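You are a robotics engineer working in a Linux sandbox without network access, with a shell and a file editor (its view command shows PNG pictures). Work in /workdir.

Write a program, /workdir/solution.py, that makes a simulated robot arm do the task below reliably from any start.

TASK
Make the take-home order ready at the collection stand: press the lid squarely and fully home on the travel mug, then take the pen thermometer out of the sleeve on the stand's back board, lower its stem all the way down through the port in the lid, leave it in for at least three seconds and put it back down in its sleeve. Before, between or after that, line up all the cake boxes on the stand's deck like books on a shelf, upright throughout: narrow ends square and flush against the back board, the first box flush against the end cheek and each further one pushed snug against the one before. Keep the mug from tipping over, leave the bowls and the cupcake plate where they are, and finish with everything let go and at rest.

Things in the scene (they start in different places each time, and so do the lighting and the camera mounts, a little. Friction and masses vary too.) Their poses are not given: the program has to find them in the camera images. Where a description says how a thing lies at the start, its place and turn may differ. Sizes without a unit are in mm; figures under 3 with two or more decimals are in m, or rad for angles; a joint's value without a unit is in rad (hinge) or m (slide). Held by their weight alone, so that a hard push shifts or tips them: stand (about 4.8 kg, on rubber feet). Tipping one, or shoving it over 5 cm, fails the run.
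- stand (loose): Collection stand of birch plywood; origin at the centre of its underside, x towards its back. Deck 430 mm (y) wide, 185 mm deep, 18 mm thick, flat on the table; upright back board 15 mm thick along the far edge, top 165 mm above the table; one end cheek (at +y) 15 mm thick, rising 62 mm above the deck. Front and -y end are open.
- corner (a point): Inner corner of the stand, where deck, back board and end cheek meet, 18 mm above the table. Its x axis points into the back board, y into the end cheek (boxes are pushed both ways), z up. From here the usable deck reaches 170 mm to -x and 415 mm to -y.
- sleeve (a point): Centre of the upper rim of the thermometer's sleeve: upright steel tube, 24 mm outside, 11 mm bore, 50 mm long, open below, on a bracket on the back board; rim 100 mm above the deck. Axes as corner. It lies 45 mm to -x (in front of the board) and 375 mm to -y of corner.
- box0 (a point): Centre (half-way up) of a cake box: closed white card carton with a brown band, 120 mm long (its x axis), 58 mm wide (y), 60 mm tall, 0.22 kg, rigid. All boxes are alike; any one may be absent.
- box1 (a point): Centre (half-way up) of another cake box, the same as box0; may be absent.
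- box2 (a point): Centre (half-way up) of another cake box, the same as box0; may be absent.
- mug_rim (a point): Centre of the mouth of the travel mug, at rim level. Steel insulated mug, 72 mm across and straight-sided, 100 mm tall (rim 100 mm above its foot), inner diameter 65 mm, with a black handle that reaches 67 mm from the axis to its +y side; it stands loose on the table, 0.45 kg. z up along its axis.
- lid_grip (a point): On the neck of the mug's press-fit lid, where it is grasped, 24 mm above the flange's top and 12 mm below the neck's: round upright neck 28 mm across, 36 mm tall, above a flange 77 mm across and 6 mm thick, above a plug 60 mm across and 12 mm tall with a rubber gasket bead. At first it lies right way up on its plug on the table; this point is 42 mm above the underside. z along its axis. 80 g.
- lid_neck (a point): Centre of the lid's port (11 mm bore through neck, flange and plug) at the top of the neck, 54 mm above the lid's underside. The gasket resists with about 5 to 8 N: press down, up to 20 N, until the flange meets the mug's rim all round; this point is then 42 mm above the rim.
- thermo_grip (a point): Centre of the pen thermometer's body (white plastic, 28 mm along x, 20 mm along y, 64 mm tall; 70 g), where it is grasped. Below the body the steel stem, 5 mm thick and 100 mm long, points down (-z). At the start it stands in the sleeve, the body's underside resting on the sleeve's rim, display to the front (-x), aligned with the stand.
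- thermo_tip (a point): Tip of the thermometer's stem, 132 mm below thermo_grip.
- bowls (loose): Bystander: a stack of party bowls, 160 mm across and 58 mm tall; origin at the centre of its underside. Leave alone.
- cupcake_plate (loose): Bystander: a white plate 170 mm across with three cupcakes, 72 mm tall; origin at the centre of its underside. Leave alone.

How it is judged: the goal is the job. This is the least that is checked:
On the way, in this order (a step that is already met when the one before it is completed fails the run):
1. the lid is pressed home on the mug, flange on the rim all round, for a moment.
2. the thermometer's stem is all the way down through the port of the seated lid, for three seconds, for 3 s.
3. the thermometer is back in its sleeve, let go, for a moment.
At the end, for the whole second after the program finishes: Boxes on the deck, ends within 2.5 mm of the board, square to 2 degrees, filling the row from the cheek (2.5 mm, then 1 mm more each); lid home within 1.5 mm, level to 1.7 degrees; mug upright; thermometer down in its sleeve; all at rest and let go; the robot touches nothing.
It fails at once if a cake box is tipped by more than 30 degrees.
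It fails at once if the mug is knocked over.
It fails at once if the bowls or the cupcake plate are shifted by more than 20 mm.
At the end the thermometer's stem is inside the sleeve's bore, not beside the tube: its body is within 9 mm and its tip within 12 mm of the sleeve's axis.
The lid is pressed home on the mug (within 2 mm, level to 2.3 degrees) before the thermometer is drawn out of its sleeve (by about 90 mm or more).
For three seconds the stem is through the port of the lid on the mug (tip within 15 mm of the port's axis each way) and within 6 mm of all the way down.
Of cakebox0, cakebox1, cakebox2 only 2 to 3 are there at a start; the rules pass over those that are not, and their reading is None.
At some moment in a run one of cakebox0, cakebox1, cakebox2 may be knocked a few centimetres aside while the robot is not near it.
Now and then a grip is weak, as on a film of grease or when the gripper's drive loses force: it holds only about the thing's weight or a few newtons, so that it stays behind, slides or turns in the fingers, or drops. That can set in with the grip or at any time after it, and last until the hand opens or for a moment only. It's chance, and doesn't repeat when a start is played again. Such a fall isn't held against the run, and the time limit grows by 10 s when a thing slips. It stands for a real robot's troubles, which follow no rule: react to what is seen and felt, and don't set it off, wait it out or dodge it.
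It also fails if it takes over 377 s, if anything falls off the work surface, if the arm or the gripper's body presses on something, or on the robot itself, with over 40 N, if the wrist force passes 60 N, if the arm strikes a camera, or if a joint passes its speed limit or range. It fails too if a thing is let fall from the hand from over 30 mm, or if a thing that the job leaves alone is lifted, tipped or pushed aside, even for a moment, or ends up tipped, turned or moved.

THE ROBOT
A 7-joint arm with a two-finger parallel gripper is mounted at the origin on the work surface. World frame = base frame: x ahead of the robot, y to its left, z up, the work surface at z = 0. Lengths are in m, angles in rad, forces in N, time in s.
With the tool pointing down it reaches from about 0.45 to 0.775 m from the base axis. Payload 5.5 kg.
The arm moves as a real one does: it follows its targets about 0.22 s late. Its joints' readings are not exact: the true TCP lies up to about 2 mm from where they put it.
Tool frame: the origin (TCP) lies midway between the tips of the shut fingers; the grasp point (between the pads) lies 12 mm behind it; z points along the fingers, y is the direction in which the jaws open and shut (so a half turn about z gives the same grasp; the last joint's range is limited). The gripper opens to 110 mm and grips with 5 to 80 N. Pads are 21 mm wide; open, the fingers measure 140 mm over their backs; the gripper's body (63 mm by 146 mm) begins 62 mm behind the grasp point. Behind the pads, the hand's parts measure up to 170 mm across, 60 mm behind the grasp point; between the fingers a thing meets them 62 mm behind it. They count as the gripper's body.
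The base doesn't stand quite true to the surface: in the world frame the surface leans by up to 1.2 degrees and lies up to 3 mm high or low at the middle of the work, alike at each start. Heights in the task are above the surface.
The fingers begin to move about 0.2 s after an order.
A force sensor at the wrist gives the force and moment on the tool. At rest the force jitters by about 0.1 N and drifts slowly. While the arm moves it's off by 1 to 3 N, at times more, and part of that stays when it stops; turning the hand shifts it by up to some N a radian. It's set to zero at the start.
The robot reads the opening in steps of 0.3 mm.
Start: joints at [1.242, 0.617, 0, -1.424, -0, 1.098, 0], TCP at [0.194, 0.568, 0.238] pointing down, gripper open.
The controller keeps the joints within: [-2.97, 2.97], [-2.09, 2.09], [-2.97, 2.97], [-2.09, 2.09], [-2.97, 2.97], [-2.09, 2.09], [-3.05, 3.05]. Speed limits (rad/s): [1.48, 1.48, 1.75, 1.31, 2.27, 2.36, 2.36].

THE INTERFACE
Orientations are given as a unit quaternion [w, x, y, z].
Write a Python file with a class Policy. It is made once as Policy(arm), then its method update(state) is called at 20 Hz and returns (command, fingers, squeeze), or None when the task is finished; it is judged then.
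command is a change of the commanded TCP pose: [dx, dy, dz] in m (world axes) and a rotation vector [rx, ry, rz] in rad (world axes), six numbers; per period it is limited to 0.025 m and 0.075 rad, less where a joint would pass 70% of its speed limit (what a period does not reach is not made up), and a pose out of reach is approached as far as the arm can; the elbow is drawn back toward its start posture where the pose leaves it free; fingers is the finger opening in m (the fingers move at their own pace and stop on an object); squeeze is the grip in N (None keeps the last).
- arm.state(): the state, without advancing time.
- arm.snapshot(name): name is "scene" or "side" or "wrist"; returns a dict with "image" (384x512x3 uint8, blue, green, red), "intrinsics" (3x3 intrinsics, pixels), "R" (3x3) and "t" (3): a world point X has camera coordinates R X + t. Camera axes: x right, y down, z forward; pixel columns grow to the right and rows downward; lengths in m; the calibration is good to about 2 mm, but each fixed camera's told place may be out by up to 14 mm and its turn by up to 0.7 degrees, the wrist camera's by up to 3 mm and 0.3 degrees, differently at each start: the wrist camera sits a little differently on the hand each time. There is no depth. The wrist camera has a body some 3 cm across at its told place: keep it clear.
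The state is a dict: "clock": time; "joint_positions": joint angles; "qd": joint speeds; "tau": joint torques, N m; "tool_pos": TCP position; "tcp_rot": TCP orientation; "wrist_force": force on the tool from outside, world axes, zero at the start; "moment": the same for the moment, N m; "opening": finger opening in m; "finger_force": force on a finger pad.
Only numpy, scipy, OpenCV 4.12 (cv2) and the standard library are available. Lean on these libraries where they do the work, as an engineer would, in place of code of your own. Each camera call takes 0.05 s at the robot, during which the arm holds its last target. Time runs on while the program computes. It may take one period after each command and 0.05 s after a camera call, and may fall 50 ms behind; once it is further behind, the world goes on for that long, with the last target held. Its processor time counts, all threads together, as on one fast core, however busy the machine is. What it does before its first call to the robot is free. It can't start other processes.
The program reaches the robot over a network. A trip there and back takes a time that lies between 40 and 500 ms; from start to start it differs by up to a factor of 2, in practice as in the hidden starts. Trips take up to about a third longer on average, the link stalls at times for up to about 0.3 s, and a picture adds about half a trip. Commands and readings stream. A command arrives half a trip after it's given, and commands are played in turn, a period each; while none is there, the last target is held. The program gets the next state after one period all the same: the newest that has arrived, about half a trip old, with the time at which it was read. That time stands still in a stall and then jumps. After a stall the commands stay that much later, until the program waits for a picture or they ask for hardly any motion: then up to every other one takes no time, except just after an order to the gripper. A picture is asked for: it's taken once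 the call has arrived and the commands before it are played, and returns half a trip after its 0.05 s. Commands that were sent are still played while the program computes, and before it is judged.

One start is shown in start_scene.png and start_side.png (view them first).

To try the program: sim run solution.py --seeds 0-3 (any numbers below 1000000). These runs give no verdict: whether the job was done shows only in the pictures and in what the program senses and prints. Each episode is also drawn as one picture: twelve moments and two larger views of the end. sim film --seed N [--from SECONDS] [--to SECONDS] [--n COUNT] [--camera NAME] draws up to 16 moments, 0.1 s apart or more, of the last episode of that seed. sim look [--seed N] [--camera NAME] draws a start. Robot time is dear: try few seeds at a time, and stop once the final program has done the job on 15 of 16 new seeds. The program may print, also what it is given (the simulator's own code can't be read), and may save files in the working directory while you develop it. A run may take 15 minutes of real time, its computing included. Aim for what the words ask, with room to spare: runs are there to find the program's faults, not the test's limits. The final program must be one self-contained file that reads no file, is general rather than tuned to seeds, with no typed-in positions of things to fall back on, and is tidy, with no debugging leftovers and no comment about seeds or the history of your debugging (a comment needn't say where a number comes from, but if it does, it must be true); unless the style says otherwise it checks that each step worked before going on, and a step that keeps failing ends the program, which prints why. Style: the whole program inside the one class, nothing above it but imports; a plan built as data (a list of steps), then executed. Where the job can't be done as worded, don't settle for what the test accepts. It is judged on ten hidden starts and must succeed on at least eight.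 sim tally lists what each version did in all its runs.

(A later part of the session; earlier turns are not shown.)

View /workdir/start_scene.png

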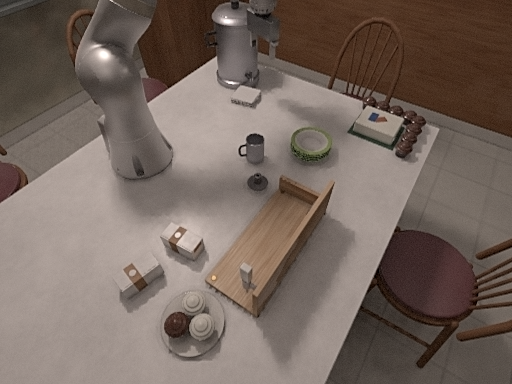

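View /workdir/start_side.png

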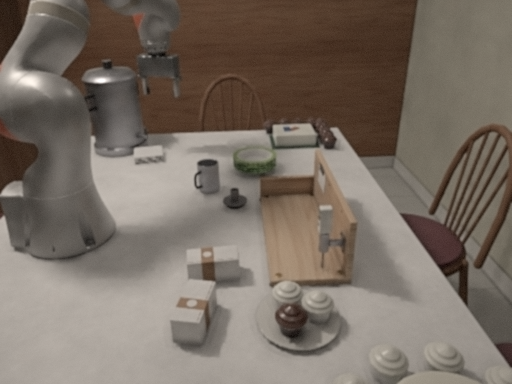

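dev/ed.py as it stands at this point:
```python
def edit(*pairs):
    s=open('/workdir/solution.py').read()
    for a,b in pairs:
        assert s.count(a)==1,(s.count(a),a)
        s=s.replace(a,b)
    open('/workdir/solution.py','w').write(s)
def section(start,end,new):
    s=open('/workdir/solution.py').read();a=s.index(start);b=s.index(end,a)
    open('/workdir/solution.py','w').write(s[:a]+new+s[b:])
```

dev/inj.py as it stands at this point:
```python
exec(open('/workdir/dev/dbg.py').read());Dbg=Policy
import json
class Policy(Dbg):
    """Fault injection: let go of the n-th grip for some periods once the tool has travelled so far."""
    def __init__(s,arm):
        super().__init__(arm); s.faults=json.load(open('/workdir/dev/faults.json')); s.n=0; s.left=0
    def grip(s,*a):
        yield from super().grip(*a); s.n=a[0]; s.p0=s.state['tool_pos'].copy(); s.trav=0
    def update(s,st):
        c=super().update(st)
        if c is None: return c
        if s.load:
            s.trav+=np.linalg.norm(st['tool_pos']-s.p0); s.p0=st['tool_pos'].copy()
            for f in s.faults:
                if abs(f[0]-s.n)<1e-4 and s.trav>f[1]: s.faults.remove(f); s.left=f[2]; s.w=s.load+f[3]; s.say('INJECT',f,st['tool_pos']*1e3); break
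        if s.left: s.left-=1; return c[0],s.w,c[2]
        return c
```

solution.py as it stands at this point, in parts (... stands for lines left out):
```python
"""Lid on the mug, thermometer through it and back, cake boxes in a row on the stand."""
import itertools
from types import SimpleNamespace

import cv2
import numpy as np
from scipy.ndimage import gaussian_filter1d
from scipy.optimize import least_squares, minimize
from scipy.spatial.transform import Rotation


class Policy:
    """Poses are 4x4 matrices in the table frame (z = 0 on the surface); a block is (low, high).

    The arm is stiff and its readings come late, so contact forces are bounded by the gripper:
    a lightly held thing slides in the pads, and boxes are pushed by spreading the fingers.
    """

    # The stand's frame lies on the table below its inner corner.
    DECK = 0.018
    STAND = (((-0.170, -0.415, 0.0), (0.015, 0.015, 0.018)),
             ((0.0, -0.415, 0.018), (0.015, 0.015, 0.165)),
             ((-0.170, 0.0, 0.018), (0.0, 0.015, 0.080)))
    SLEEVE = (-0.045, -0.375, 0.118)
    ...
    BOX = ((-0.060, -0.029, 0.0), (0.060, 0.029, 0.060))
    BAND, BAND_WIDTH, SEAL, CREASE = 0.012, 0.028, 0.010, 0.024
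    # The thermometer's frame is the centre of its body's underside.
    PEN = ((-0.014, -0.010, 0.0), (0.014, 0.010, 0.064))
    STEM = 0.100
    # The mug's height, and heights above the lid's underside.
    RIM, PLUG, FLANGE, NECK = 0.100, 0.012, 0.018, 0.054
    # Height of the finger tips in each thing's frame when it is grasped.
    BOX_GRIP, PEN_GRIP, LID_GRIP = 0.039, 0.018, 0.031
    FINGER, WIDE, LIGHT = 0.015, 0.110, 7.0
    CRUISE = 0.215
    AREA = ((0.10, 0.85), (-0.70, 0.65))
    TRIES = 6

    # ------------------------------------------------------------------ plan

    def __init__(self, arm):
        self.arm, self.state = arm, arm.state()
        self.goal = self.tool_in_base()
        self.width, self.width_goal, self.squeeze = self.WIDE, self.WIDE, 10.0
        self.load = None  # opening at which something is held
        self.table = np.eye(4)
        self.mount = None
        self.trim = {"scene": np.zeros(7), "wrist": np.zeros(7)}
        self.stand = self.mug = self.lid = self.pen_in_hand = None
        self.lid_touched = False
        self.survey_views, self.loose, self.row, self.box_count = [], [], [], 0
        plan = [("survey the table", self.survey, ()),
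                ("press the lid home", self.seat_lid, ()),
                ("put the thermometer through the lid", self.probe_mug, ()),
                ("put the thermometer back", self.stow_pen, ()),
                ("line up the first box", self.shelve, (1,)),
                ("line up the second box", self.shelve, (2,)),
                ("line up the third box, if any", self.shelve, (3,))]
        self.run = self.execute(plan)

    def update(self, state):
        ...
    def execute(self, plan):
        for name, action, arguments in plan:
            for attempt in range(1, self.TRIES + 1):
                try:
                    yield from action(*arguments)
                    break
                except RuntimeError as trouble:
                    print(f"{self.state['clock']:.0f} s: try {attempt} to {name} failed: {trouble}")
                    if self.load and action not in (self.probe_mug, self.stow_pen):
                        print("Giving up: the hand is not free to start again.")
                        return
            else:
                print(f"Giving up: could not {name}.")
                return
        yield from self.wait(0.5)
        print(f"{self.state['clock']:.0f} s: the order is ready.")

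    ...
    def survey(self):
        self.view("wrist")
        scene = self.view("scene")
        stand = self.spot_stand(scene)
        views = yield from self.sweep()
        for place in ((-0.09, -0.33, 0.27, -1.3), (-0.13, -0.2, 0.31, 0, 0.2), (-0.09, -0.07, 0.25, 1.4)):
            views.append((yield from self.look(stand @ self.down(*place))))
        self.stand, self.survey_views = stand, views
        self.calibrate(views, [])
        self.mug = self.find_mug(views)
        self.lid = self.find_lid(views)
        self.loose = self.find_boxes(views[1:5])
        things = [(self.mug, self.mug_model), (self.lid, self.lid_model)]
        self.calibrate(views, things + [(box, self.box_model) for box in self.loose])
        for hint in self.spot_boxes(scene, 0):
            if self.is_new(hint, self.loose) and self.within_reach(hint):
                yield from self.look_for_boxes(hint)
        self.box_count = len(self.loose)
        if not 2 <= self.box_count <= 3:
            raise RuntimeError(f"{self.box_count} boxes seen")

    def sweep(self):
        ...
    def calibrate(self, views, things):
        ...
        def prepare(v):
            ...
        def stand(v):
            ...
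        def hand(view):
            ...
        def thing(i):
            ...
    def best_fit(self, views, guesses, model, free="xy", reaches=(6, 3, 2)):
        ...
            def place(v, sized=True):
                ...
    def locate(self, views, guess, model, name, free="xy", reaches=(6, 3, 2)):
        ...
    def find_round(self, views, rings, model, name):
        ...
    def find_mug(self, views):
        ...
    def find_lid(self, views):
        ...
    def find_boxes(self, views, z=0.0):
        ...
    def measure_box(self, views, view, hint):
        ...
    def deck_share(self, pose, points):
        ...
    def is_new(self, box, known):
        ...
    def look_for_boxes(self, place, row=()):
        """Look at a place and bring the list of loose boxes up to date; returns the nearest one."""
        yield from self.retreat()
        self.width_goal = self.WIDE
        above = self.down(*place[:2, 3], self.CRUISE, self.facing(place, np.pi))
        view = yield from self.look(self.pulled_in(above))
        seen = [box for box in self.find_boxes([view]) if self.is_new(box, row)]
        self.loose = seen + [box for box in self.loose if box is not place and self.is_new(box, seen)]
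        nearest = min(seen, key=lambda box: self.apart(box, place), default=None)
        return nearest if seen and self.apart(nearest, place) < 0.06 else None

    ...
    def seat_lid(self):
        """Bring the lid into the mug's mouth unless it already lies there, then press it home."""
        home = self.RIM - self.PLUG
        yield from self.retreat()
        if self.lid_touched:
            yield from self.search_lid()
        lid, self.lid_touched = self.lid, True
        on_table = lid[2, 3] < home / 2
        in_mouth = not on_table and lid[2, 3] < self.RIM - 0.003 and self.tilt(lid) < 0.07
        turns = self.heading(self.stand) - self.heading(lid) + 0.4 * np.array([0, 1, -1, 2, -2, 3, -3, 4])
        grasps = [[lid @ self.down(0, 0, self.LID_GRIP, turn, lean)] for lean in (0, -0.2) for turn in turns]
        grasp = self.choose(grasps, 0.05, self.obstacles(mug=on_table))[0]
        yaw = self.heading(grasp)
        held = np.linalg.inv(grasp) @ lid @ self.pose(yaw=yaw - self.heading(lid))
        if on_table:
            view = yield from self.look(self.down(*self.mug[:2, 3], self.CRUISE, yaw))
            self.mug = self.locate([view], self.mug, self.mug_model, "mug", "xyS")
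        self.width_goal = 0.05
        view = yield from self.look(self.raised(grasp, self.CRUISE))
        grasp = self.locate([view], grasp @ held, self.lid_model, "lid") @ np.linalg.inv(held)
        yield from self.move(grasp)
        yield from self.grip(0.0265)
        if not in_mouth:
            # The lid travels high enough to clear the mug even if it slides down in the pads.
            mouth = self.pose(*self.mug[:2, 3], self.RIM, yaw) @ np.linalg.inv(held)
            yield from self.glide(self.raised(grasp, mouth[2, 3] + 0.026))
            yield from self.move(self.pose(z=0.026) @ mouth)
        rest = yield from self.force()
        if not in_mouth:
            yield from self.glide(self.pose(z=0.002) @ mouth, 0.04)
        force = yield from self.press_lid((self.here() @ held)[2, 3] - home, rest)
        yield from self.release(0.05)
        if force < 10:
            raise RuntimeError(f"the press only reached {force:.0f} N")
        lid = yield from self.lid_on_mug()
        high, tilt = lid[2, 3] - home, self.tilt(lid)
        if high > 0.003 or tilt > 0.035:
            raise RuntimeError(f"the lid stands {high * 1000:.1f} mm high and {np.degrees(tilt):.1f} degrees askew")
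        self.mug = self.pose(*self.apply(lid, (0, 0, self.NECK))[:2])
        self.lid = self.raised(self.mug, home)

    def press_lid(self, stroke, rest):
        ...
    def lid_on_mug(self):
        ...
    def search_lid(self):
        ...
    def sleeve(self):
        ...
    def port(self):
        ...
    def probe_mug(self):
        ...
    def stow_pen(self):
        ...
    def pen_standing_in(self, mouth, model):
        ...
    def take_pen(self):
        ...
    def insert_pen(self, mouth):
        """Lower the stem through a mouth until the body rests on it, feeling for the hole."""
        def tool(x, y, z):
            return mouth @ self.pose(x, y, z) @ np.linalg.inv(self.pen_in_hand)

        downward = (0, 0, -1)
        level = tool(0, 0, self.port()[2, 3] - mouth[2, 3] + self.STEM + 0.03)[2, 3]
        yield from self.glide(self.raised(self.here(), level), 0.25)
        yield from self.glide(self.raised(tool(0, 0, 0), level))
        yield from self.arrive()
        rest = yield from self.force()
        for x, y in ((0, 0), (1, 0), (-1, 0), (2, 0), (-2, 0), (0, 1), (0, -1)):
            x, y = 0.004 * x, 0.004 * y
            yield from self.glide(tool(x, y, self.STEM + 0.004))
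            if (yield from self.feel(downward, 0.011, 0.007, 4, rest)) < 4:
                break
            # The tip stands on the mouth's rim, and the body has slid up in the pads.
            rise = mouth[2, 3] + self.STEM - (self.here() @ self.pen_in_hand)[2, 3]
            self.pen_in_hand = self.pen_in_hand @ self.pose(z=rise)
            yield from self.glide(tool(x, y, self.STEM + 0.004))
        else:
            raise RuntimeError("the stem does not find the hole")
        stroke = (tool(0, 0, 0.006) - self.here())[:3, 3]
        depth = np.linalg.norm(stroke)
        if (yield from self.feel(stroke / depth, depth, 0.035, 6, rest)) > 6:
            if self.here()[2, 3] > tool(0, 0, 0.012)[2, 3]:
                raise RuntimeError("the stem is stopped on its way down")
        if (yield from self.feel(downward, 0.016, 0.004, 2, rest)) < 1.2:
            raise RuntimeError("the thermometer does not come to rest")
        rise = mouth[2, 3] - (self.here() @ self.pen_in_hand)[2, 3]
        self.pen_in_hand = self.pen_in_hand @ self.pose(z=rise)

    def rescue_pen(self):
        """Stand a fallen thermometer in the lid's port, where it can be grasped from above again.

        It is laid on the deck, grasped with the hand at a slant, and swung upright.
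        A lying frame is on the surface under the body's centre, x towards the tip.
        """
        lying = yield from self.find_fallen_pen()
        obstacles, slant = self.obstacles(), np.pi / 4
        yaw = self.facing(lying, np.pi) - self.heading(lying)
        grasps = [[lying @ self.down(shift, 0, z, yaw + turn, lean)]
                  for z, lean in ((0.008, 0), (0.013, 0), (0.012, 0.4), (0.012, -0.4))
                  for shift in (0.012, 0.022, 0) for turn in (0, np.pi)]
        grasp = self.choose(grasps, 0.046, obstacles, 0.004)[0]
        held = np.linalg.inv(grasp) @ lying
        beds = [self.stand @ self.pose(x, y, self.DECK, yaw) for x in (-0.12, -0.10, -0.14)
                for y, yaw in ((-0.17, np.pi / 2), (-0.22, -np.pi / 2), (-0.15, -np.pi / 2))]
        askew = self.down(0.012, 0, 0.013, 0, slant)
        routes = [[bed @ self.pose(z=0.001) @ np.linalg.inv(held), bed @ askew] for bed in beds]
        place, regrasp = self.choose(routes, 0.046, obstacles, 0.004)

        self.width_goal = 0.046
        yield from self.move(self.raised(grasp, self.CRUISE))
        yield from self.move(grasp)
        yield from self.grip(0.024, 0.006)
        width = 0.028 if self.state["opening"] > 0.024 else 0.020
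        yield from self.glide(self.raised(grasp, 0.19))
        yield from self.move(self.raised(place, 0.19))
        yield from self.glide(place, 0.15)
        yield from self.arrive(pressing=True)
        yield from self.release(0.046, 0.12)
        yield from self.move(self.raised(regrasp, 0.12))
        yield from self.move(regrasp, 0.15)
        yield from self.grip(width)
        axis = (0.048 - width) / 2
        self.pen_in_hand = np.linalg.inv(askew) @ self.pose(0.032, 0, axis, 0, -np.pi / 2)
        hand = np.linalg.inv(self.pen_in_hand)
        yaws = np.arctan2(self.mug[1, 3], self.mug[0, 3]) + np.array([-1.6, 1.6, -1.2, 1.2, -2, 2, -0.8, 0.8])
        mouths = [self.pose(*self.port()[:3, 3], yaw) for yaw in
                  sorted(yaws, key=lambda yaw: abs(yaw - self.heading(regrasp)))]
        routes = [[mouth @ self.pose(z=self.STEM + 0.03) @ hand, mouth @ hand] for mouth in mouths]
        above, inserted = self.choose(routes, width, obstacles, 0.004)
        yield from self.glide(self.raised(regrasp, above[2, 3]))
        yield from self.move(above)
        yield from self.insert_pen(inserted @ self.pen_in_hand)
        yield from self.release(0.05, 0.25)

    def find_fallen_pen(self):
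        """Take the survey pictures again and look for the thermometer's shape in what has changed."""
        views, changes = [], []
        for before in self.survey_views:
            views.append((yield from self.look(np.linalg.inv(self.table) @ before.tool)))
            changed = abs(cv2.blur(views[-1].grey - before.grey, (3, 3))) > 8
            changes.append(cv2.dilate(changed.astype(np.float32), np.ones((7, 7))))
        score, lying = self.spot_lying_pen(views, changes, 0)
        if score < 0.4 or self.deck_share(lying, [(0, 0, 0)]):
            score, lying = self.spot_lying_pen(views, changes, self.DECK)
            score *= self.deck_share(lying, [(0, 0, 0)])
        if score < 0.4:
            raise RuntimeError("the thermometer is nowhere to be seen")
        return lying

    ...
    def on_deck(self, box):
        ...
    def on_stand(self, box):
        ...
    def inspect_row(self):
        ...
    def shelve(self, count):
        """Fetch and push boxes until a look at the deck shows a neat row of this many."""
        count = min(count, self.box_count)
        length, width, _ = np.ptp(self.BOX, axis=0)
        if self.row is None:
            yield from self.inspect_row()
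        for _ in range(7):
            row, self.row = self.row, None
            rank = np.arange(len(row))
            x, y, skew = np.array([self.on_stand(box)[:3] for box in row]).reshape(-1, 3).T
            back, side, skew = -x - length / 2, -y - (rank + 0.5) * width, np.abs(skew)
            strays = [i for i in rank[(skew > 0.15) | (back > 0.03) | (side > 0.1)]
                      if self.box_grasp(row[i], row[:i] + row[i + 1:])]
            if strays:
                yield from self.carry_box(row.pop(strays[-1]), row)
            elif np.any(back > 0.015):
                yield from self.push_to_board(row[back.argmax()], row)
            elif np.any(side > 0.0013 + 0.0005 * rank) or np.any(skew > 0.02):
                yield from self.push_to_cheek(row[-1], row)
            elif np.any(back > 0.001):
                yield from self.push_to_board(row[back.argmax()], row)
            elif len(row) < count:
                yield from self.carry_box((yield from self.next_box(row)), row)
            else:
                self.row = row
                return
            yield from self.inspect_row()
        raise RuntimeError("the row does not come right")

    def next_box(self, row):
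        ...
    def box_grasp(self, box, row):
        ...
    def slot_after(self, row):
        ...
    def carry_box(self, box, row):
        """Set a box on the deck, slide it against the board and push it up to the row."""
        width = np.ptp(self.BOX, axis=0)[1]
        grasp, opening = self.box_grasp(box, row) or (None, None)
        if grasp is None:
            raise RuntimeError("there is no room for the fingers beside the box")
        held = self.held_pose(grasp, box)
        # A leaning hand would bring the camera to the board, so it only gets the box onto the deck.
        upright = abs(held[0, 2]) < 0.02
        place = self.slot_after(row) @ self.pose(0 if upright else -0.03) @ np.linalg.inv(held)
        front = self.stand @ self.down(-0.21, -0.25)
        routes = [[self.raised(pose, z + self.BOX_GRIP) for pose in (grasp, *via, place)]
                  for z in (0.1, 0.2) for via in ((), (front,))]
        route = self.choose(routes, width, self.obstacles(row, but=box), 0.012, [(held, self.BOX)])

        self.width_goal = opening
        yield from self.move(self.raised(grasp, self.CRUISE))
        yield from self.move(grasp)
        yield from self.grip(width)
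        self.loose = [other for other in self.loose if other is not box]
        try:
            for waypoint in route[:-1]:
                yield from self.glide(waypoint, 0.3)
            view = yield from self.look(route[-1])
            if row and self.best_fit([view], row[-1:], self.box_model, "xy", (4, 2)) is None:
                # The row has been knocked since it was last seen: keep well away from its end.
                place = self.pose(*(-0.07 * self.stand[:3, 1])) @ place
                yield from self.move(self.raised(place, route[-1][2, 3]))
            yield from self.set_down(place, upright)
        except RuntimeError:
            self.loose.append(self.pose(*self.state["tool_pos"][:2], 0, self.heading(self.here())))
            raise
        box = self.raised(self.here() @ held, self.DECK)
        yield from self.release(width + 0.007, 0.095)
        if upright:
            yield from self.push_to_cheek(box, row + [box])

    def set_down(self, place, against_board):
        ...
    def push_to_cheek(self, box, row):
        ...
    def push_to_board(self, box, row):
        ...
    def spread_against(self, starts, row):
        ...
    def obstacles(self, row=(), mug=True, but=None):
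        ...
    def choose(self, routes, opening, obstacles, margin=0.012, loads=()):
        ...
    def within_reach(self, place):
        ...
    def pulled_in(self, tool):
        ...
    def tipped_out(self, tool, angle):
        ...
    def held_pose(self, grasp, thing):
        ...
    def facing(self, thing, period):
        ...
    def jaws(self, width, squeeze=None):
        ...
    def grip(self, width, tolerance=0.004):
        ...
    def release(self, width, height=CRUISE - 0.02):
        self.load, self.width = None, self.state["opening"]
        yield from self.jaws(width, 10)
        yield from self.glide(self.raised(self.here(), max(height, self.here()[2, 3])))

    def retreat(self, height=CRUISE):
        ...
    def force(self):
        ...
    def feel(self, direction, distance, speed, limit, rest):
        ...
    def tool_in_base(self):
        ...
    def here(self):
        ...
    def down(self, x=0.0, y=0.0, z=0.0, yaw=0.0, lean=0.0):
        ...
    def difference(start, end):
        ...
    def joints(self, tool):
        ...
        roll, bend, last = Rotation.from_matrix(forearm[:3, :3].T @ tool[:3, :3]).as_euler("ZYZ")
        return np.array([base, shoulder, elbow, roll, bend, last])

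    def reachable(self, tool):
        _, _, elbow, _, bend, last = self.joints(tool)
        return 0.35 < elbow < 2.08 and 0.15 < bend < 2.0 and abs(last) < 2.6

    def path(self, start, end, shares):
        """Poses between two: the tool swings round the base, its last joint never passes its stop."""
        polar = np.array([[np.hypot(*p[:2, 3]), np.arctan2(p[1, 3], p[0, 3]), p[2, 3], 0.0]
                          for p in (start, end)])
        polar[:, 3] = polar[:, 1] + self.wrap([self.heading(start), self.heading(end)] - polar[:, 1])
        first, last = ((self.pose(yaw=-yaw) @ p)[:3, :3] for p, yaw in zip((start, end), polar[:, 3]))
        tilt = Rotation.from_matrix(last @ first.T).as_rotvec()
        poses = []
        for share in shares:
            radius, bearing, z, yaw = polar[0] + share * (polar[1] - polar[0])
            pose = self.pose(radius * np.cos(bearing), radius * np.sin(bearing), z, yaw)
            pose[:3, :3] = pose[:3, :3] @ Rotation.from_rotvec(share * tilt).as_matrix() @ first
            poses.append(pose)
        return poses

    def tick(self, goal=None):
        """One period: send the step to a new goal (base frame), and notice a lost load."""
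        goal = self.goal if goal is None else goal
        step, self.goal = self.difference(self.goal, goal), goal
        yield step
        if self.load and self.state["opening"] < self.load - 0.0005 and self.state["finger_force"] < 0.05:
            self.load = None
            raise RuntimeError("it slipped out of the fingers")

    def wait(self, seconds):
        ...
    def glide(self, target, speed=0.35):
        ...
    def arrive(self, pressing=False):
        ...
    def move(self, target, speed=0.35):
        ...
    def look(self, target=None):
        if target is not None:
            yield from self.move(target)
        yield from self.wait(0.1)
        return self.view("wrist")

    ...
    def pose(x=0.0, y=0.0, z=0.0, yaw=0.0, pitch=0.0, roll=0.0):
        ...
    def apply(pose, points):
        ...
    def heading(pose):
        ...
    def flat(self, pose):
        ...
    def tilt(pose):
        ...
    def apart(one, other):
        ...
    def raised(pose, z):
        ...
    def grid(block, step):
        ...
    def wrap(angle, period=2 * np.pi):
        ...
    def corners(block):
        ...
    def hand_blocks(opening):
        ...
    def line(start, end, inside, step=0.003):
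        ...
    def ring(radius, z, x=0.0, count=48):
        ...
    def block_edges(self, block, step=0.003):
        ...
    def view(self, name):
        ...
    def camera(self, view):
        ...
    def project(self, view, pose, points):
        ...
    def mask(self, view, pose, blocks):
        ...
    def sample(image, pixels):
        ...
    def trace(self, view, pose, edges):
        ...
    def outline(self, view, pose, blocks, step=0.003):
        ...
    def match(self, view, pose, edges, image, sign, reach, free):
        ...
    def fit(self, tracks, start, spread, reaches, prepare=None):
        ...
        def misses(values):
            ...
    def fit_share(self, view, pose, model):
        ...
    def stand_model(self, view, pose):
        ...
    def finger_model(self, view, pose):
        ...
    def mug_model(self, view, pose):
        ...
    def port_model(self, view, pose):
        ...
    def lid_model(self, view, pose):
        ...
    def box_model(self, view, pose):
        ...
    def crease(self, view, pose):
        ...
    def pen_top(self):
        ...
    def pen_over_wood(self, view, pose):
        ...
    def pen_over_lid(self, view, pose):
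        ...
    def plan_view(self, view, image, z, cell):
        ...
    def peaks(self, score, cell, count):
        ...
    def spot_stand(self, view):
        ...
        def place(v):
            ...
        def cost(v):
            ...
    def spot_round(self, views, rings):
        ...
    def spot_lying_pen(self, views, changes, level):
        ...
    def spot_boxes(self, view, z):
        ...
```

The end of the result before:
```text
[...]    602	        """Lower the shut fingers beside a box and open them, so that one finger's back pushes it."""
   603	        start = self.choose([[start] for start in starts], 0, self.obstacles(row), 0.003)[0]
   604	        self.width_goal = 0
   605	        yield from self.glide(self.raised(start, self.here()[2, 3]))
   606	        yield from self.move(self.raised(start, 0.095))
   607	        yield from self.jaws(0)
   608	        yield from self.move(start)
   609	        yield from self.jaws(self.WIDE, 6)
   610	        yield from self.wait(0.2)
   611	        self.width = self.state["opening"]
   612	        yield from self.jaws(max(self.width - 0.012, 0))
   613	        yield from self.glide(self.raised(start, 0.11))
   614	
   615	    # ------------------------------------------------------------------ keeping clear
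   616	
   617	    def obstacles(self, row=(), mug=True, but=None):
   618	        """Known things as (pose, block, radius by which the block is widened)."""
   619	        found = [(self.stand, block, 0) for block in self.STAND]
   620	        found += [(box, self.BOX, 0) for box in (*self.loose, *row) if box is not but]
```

```bash
cd /workdir/dev; python3 - <<'E'
from ed import *
section('    def path(self','    def tick(self','''    def path(self, start, end, shares):
        """Poses on a line that comes no nearer the base than its ends; the last joint avoids its stop."""
        ends = np.array([start[:3, 3], end[:3, 3]])
        bearings, nearest = np.arctan2(ends[:, 1], ends[:, 0]), np.hypot(ends[:, 0], ends[:, 1]).min()
        yaws = bearings + self.wrap([self.heading(start), self.heading(end)] - bearings)
        first, last = ((self.pose(yaw=-yaw) @ pose)[:3, :3] for pose, yaw in zip((start, end), yaws))
        tilt = Rotation.from_matrix(last @ first.T).as_rotvec()
        poses = []
        for share in shares:
            pose = self.pose(*(ends[0] + share * (ends[1] - ends[0])), yaws[0] + share * (yaws[1] - yaws[0]))
            pose[:2, 3] *= max(nearest / np.hypot(*pose[:2, 3]), 1)
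            pose[:3, :3] = pose[:3, :3] @ Rotation.from_rotvec(share * tilt).as_matrix() @ first
            poses.append(pose)
        return poses

''')
section('        askew = self.down(','    def find_fallen_pen','''        askew = self.down(0.012, 0, 0.013, 0, np.pi / 4)
        routes = [[bed @ self.pose(z=0.001) @ np.linalg.inv(held), bed @ askew] for bed in beds]
        place, regrasp = self.choose(routes, 0.046, obstacles, 0.004)

        def slanted(axis_height):
            return np.linalg.inv(askew) @ self.pose(0.032, 0, axis_height, 0, -np.pi / 2)

        yaws = np.arctan2(self.mug[1, 3], self.mug[0, 3]) + np.array([-1.6, 1.6, -1.2, 1.2, -2, 2, -0.8, 0.8])
        tools = [self.pose(*self.port()[:3, 3], yaw) @ np.linalg.inv(slanted(0.012))
                 for yaw in sorted(yaws, key=lambda yaw: abs(yaw - self.heading(regrasp)))]
        routes = [[self.pose(z=self.STEM + 0.03) @ tool, tool] for tool in tools]
        above, inserted = self.choose(routes, 0.028, obstacles, 0.004)

        self.width_goal = 0.046
        yield from self.move(self.raised(grasp, self.CRUISE))
        yield from self.move(grasp)
        yield from self.grip(0.024, 0.006)
        width, height = (0.028, 0.020) if self.state["opening"] > 0.024 else (0.020, 0.028)
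        yield from self.glide(self.raised(grasp, 0.19))
        yield from self.move(self.raised(place, 0.19))
        yield from self.glide(place, 0.15)
        yield from self.arrive(pressing=True)
        yield from self.release(0.046, 0.12)
        yield from self.move(self.raised(regrasp, 0.12))
        yield from self.move(regrasp, 0.15)
        yield from self.grip(width)
        self.pen_in_hand = slanted(height / 2)
        yield from self.glide(self.raised(regrasp, above[2, 3]))
        yield from self.move(above)
        yield from self.insert_pen(inserted @ slanted(0.012))
        yield from self.release(0.05, 0.25)

''')
edit(('''"""Lid on the mug, thermometer through it and back, cake boxes in a row on the stand."""
import''','import'),
('''    """Poses are 4x4 matrices in the table frame (z = 0 on the surface); a block is (low, high).

''','''    """Lid on the mug, thermometer through it and back, cake boxes in a row on the stand.

    Poses are 4x4 matrices in the table frame (z = 0 on the surface); a block is (low, high).
    Steps are generators that yield one command per period and raise RuntimeError when a check fails.
'''),
("obstacles, slant = self.obstacles(), np.pi / 4","obstacles = self.obstacles()"),
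("        self.width, self.width_goal, self.squeeze = self.WIDE, self.WIDE, 10.0\n","        self.width, self.width_goal, self.squeeze = self.WIDE, self.WIDE, self.LIGHT\n"),
('''                    if self.load and action not in (self.probe_mug, self.stow_pen):
''','''                    pen_upright = self.pen_in_hand is not None and self.pen_in_hand[2, 2] < -0.99
                    if self.load and not pen_upright:
'''),
('''            self.load = None
            raise''','''            self.load = self.pen_in_hand = None
            raise'''),
('''        self.load, self.width = None, self.state["opening"]
''','''        self.load = self.pen_in_hand = None
        self.width = self.state["opening"]
'''),
('''        self.loose = seen + [box for box in self.loose if box is not place and self.is_new(box, seen)]
''','''        unseen = [box for box in self.loose if box is not place and self.is_new(box, seen)
                  and self.sample(view.free, self.project(view, box, [self.corners(self.BOX)])).min() < 0.99]
        self.loose = seen + unseen
'''),
('''        self.mug = self.pose(*self.apply(lid, (0, 0, self.NECK))[:2])
''','''        self.say(f"lid pressed with {force:.0f} N; seen {high * 1000:+.1f} mm from home, "
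                 f"{np.degrees(tilt):.1f} degrees from level")
        self.mug = self.pose(*self.apply(lid, (0, 0, self.NECK))[:2])
'''),
('''                    print(f"{self.state['clock']:.0f} s: try {attempt} to {name} failed: {trouble}")''','''                    self.say(f"try {attempt} to {name} failed: {trouble}")'''),
('print("Giving up: the hand is not free to start again.")','self.say("giving up: the hand is not free to start again")'),
('print(f"Giving up: could not {name}.")','self.say(f"giving up: could not {name}")'),
('''        print(f"{self.state['clock']:.0f} s: the order is ready.")
''','''        self.say("the order is ready")

    def say(self, text):
        print(f"{self.state['clock']:.0f} s: {text}")
'''),
('''                self.row = row
                return
''','''                self.say(f"row of {len(row)}: {back.max() * 1000:+.1f} mm from the board, "
                         f"{side.max() * 1000:+.1f} mm from snug, {np.degrees(skew.max()):.1f} degrees askew")
                self.row = row
                return
'''),
('''        count = min(count, self.box_count)
''','''        if count > self.box_count:
            return
'''),
('''        self.view("wrist")
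        scene =''','''        """Find the stand, the mug, the lid and the boxes, and calibrate the wrist camera on them."""
        self.view("wrist")  # taken at rest, it gives the camera's told place on the hand
        scene ='''),
('''    FINGER, WIDE, LIGHT = 0.015, 0.110, 7.0
    CRUISE = 0.215
    AREA = ((0.10, 0.85), (-0.70, 0.65))
''','''    FINGER, WIDE, LIGHT = 0.015, 0.110, 7.0  # finger thickness, full opening, grip in N
    CRUISE = 0.215  # finger tips at this height clear everything in the work area
    AREA = ((0.10, 0.85), (-0.70, 0.65))  # x and y range that is searched
'''),
('''        self.table = np.eye(4)
        self.mount = None
        self.trim = {"scene": np.zeros(7), "wrist": np.zeros(7)}
''','''        self.table = np.eye(4)  # table frame in the base frame
        self.mount = None  # tool frame in the wrist camera's told frame
        self.trim = {"scene": np.zeros(7), "wrist": np.zeros(7)}  # pose and focal corrections
'''),
('''        if (yield from self.feel(stroke / depth, depth, 0.035, 6, rest)) > 6:
            if self.here()[2, 3] > tool(0, 0, 0.012)[2, 3]:
                raise RuntimeError("the stem is stopped on its way down")
''','''        yield from self.feel(stroke / depth, depth, 0.035, 6, rest)
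        if self.here()[2, 3] > tool(0, 0, 0.012)[2, 3]:
            raise RuntimeError("the stem is stopped on its way down")
'''),
('''        grasp, opening = self.box_grasp(box, row) or (None, None)
        if grasp is None:
            raise RuntimeError("there is no room for the fingers beside the box")
''','''        choice = self.box_grasp(box, row)
        if choice is None:
            raise RuntimeError("the fingers cannot get around the box")
        grasp, opening = choice
'''))
E
cd ..; echo '[[0.020,0.2,8,0.002]]' > dev/faults.json; (sim run dev/dbg.py --seeds 9 > dev/o1.txt 2>&1 &) ; sim run dev/inj.py --seeds 2 2>&1 | cut -c1-150; sleep 20; cut -c1-150 dev/o1.txt
```

```text
seed 2: ran (194.07 s, 14.62 s of it while the program computed)
  peaks (forces smoothed over 0.04 s; joint_speed as a share of its limit): {'wrist_N': 16.49, 'joint_speed': 0.44}
  printed:
      17.9 # 8 mug_model ('xyS',) True [ -1.5  -0.9 -10. ] [100.  95.   0.   0.   0.   0.  55.]
      17.9 # 8 lid_model ('xyS',) True [-0.  -0.8 13.2] [91. 86. 78. 26.  0. 25. 25.]
      17.9 key b951138 table [  1.6 -16.7 999.9   1. ] trim [ 0.6  3.7  0.7 -0.6  3.  -2.4  1. ] things 3
      26.2 resync [-0.  -0.  -0.   0.2  0.5 58.7]
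      33.5 # 10 mug_model ('xyS',) True [  1.   -0.8 -10.8] [100.]
      36.1 # 11 lid_model ('xy',) True [0.2 0.2] [90.]
      39.2 jaws 26.6 7.0
      47.2 feel 19.0 went 18.0 F 16.7 [-0.6 -1.  16.7]
      51.1 # 13 lid_model ('xyzPR',) True [ 0.3 -0.5 -0.  -0.8 -9.4] [92. 97.]
      51.1 lid pressed with 17 N; seen -0.0 mm from home, 0.5 degrees from level
      54.9 # 14 pen_over_wood ('xyYS',) True [ -0.1   0.8   0.1 -14.6] [93.]
      58.2 jaws 19.8 7.0
      60.3 INJECT [0.02, 0.2, 8, 0.002] [ 626.5 -151.4  294.6]
      60.7 finger force 0.0
      61.2 try 1 to put the thermometer through the lid failed: it slipped out of the fingers
      63.5 # 15 pen_over_wood ('xyYS',) False [-5.7 -0.3 49.2 -0.1] [24.]
      84.8 hint 0.633 [524.  92.   0.] -1.7
      84.8 try 2 to put the thermometer through the lid failed: there is no room for the hand
      89.6 # 24 pen_over_wood ('xyYS',) False [-5.5 -0.3 15.6 -0.1] [24.]
     111.1 hint 0.638 [524.  92.   0.] -1.7
     111.1 try 3 to put the thermometer through the lid failed: there is no room for the hand
     137.4 hint 0.637 [524.  92.   0.] -1.7
     137.4 try 4 to put the thermometer through the lid failed: there is no room for the hand
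     164.1 hint 0.636 [524.  92.   0.] -1.7
     164.1 try 5 to put the thermometer through the lid failed: there is no room for the hand
     190.2 hint 0.635 [524.  92.   0.] -1.7
     190.2 try 6 to put the thermometer through the lid failed: there is no room for the hand
     190.2 giving up: could not put the thermometer through the lid
seed 2 drawn, picture: /workdir/pics/film_40_2.png
1 run
seed 9: ran (187.09 s, 6.61 s of it while the program computed)
  peaks (forces smoothed over 0.04 s; joint_speed as a share of its limit): {'wrist_N': 15.85, 'joint_speed': 0.44}
  printed:
      18.3 # 8 mug_model ('xyS',) True [  0.5  -0.9 -15.8] [100. 100.   0.   0.   0.   0.   0.]
      18.3 # 8 lid_model ('xyS',) True [-0.2  0.2  5.1] [76. 85. 84.  0.  0.  0. 88.]
      18.3 key 982ea38 table [  1.1 -16.7 999.9   2.4] trim [ 1.5  2.4 -1.5 -3.7  1.9  1.2 -1.5] things 4
      31.5 # 10 mug_model ('xyS',) True [ 1.   0.1 -8.9] [98.]
      33.9 # 11 lid_model ('xy',) True [ 0.7 -0.4] [83.]
      36.8 jaws 27.2 7.0
      44.4 feel 19.0 went 16.2 F 16.1 [-1.  -0.3 16.1]
      48.5 # 13 lid_model ('xyzPR',) True [ 0.5 -0.3  0.2 -4.7 -8.4] [97. 89.]
      48.5 lid pressed with 16 N; seen +0.2 mm from home, 0.6 degrees from level
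      52.5 # 14 pen_over_wood ('xyYS',) True [ -0.3   0.9 -26.2 -20.3] [89.]
      55.8 jaws 19.8 7.0
      63.9 feel 11.0 went 10.8 F 0.9 [-0.1  0.   0. ]
      67.2 feel 87.2 went 87.5 F 0.8 [-0.1  0.3 -0.1]
      70.5 feel 16.0 went 9.4 F 16.2 [-2.1 -1.5 16.2]
      81.9 feel 11.0 went 10.9 F 0.7 [ 0.2 -0.2  0.1]
      85.0 feel 87.1 went 87.5 F 0.5 [ 0.1 -0.2  0.2]
      87.0 feel 16.0 went 4.8 F 15.2 [-1.9  1.4 15.2]
      90.2 # 15 pen_over_wood ('xyYS',) True [  0.1   0.6 -12.3 -25.8] [91.]
      97.0 jaws 58.0 7.0
     103.3 feel 9.0 went 4.5 F 16.1 [-2.2 -0.5 16.1]
     106.1 feel 9.0 went 9.1 F 14.6 [-14.6  -0.8   4.6]
     111.0 jaws 58.9 6.0
     115.0 # 18 row [array([-0.4,  0.1, -0.1])]
     115.0 row of 1: -0.4 mm from the board, +0.1 mm from snug, 0.1 degrees askew
     124.0 jaws 58.3 7.0
     127.5 # 21 box_model ('xy',) True [-0.4 -0.1] [100.]
     130.6 feel 9.0 went 3.0 F 9.6 [-0.9  4.6  9.5]
     133.9 # 22 row [array([-0.4, -0. , -0.2]), array([56.2, 22. , -0.2])]
     138.2 jaws 58.0 7.0
     140.2 # 23 box_model ('xy',) True [-0.3  0. ] [100.]
     143.9 feel 9.0 went 6.7 F 16.8 [-2.4  0.4 16.8]
     146.6 feel 9.0 went 9.1 F 14.9 [-14.8  -2.2   3.9]
     151.7 jaws 59.5 6.0
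     155.9 # 24 row [array([-0.4,  0.1, -0.1]), array([-0.3,  0.2, -0. ])]
     155.9 row of 2: -0.3 mm from the board, +0.2 mm from snug, 0.1 degrees askew
     163.8 jaws 58.0 7.0
     169.1 # 26 box_model ('xy',) True [0.2 0.5] [98.]
     172.8 feel 9.0 went 6.5 F 17.1 [-1.7  1.1 17.1]
     175.8 feel 9.0 went 9.1 F 14.6 [-14.7   0.5   4.3]
     180.7 jaws 60.1 6.0
     184.9 # 27 row [array([-0.4, -0. , -0.1]), array([-0.3,  0.1,  0.1]), array([-0.3,  0.2, -0.1])]
     184.9 row of 3: -0.3 mm from the board, +0.2 mm from snug, 0.1 degrees askew
     185.6 the order is ready
seed 9 drawn, picture: /workdir/pics/film_41_9.png
1 run
```

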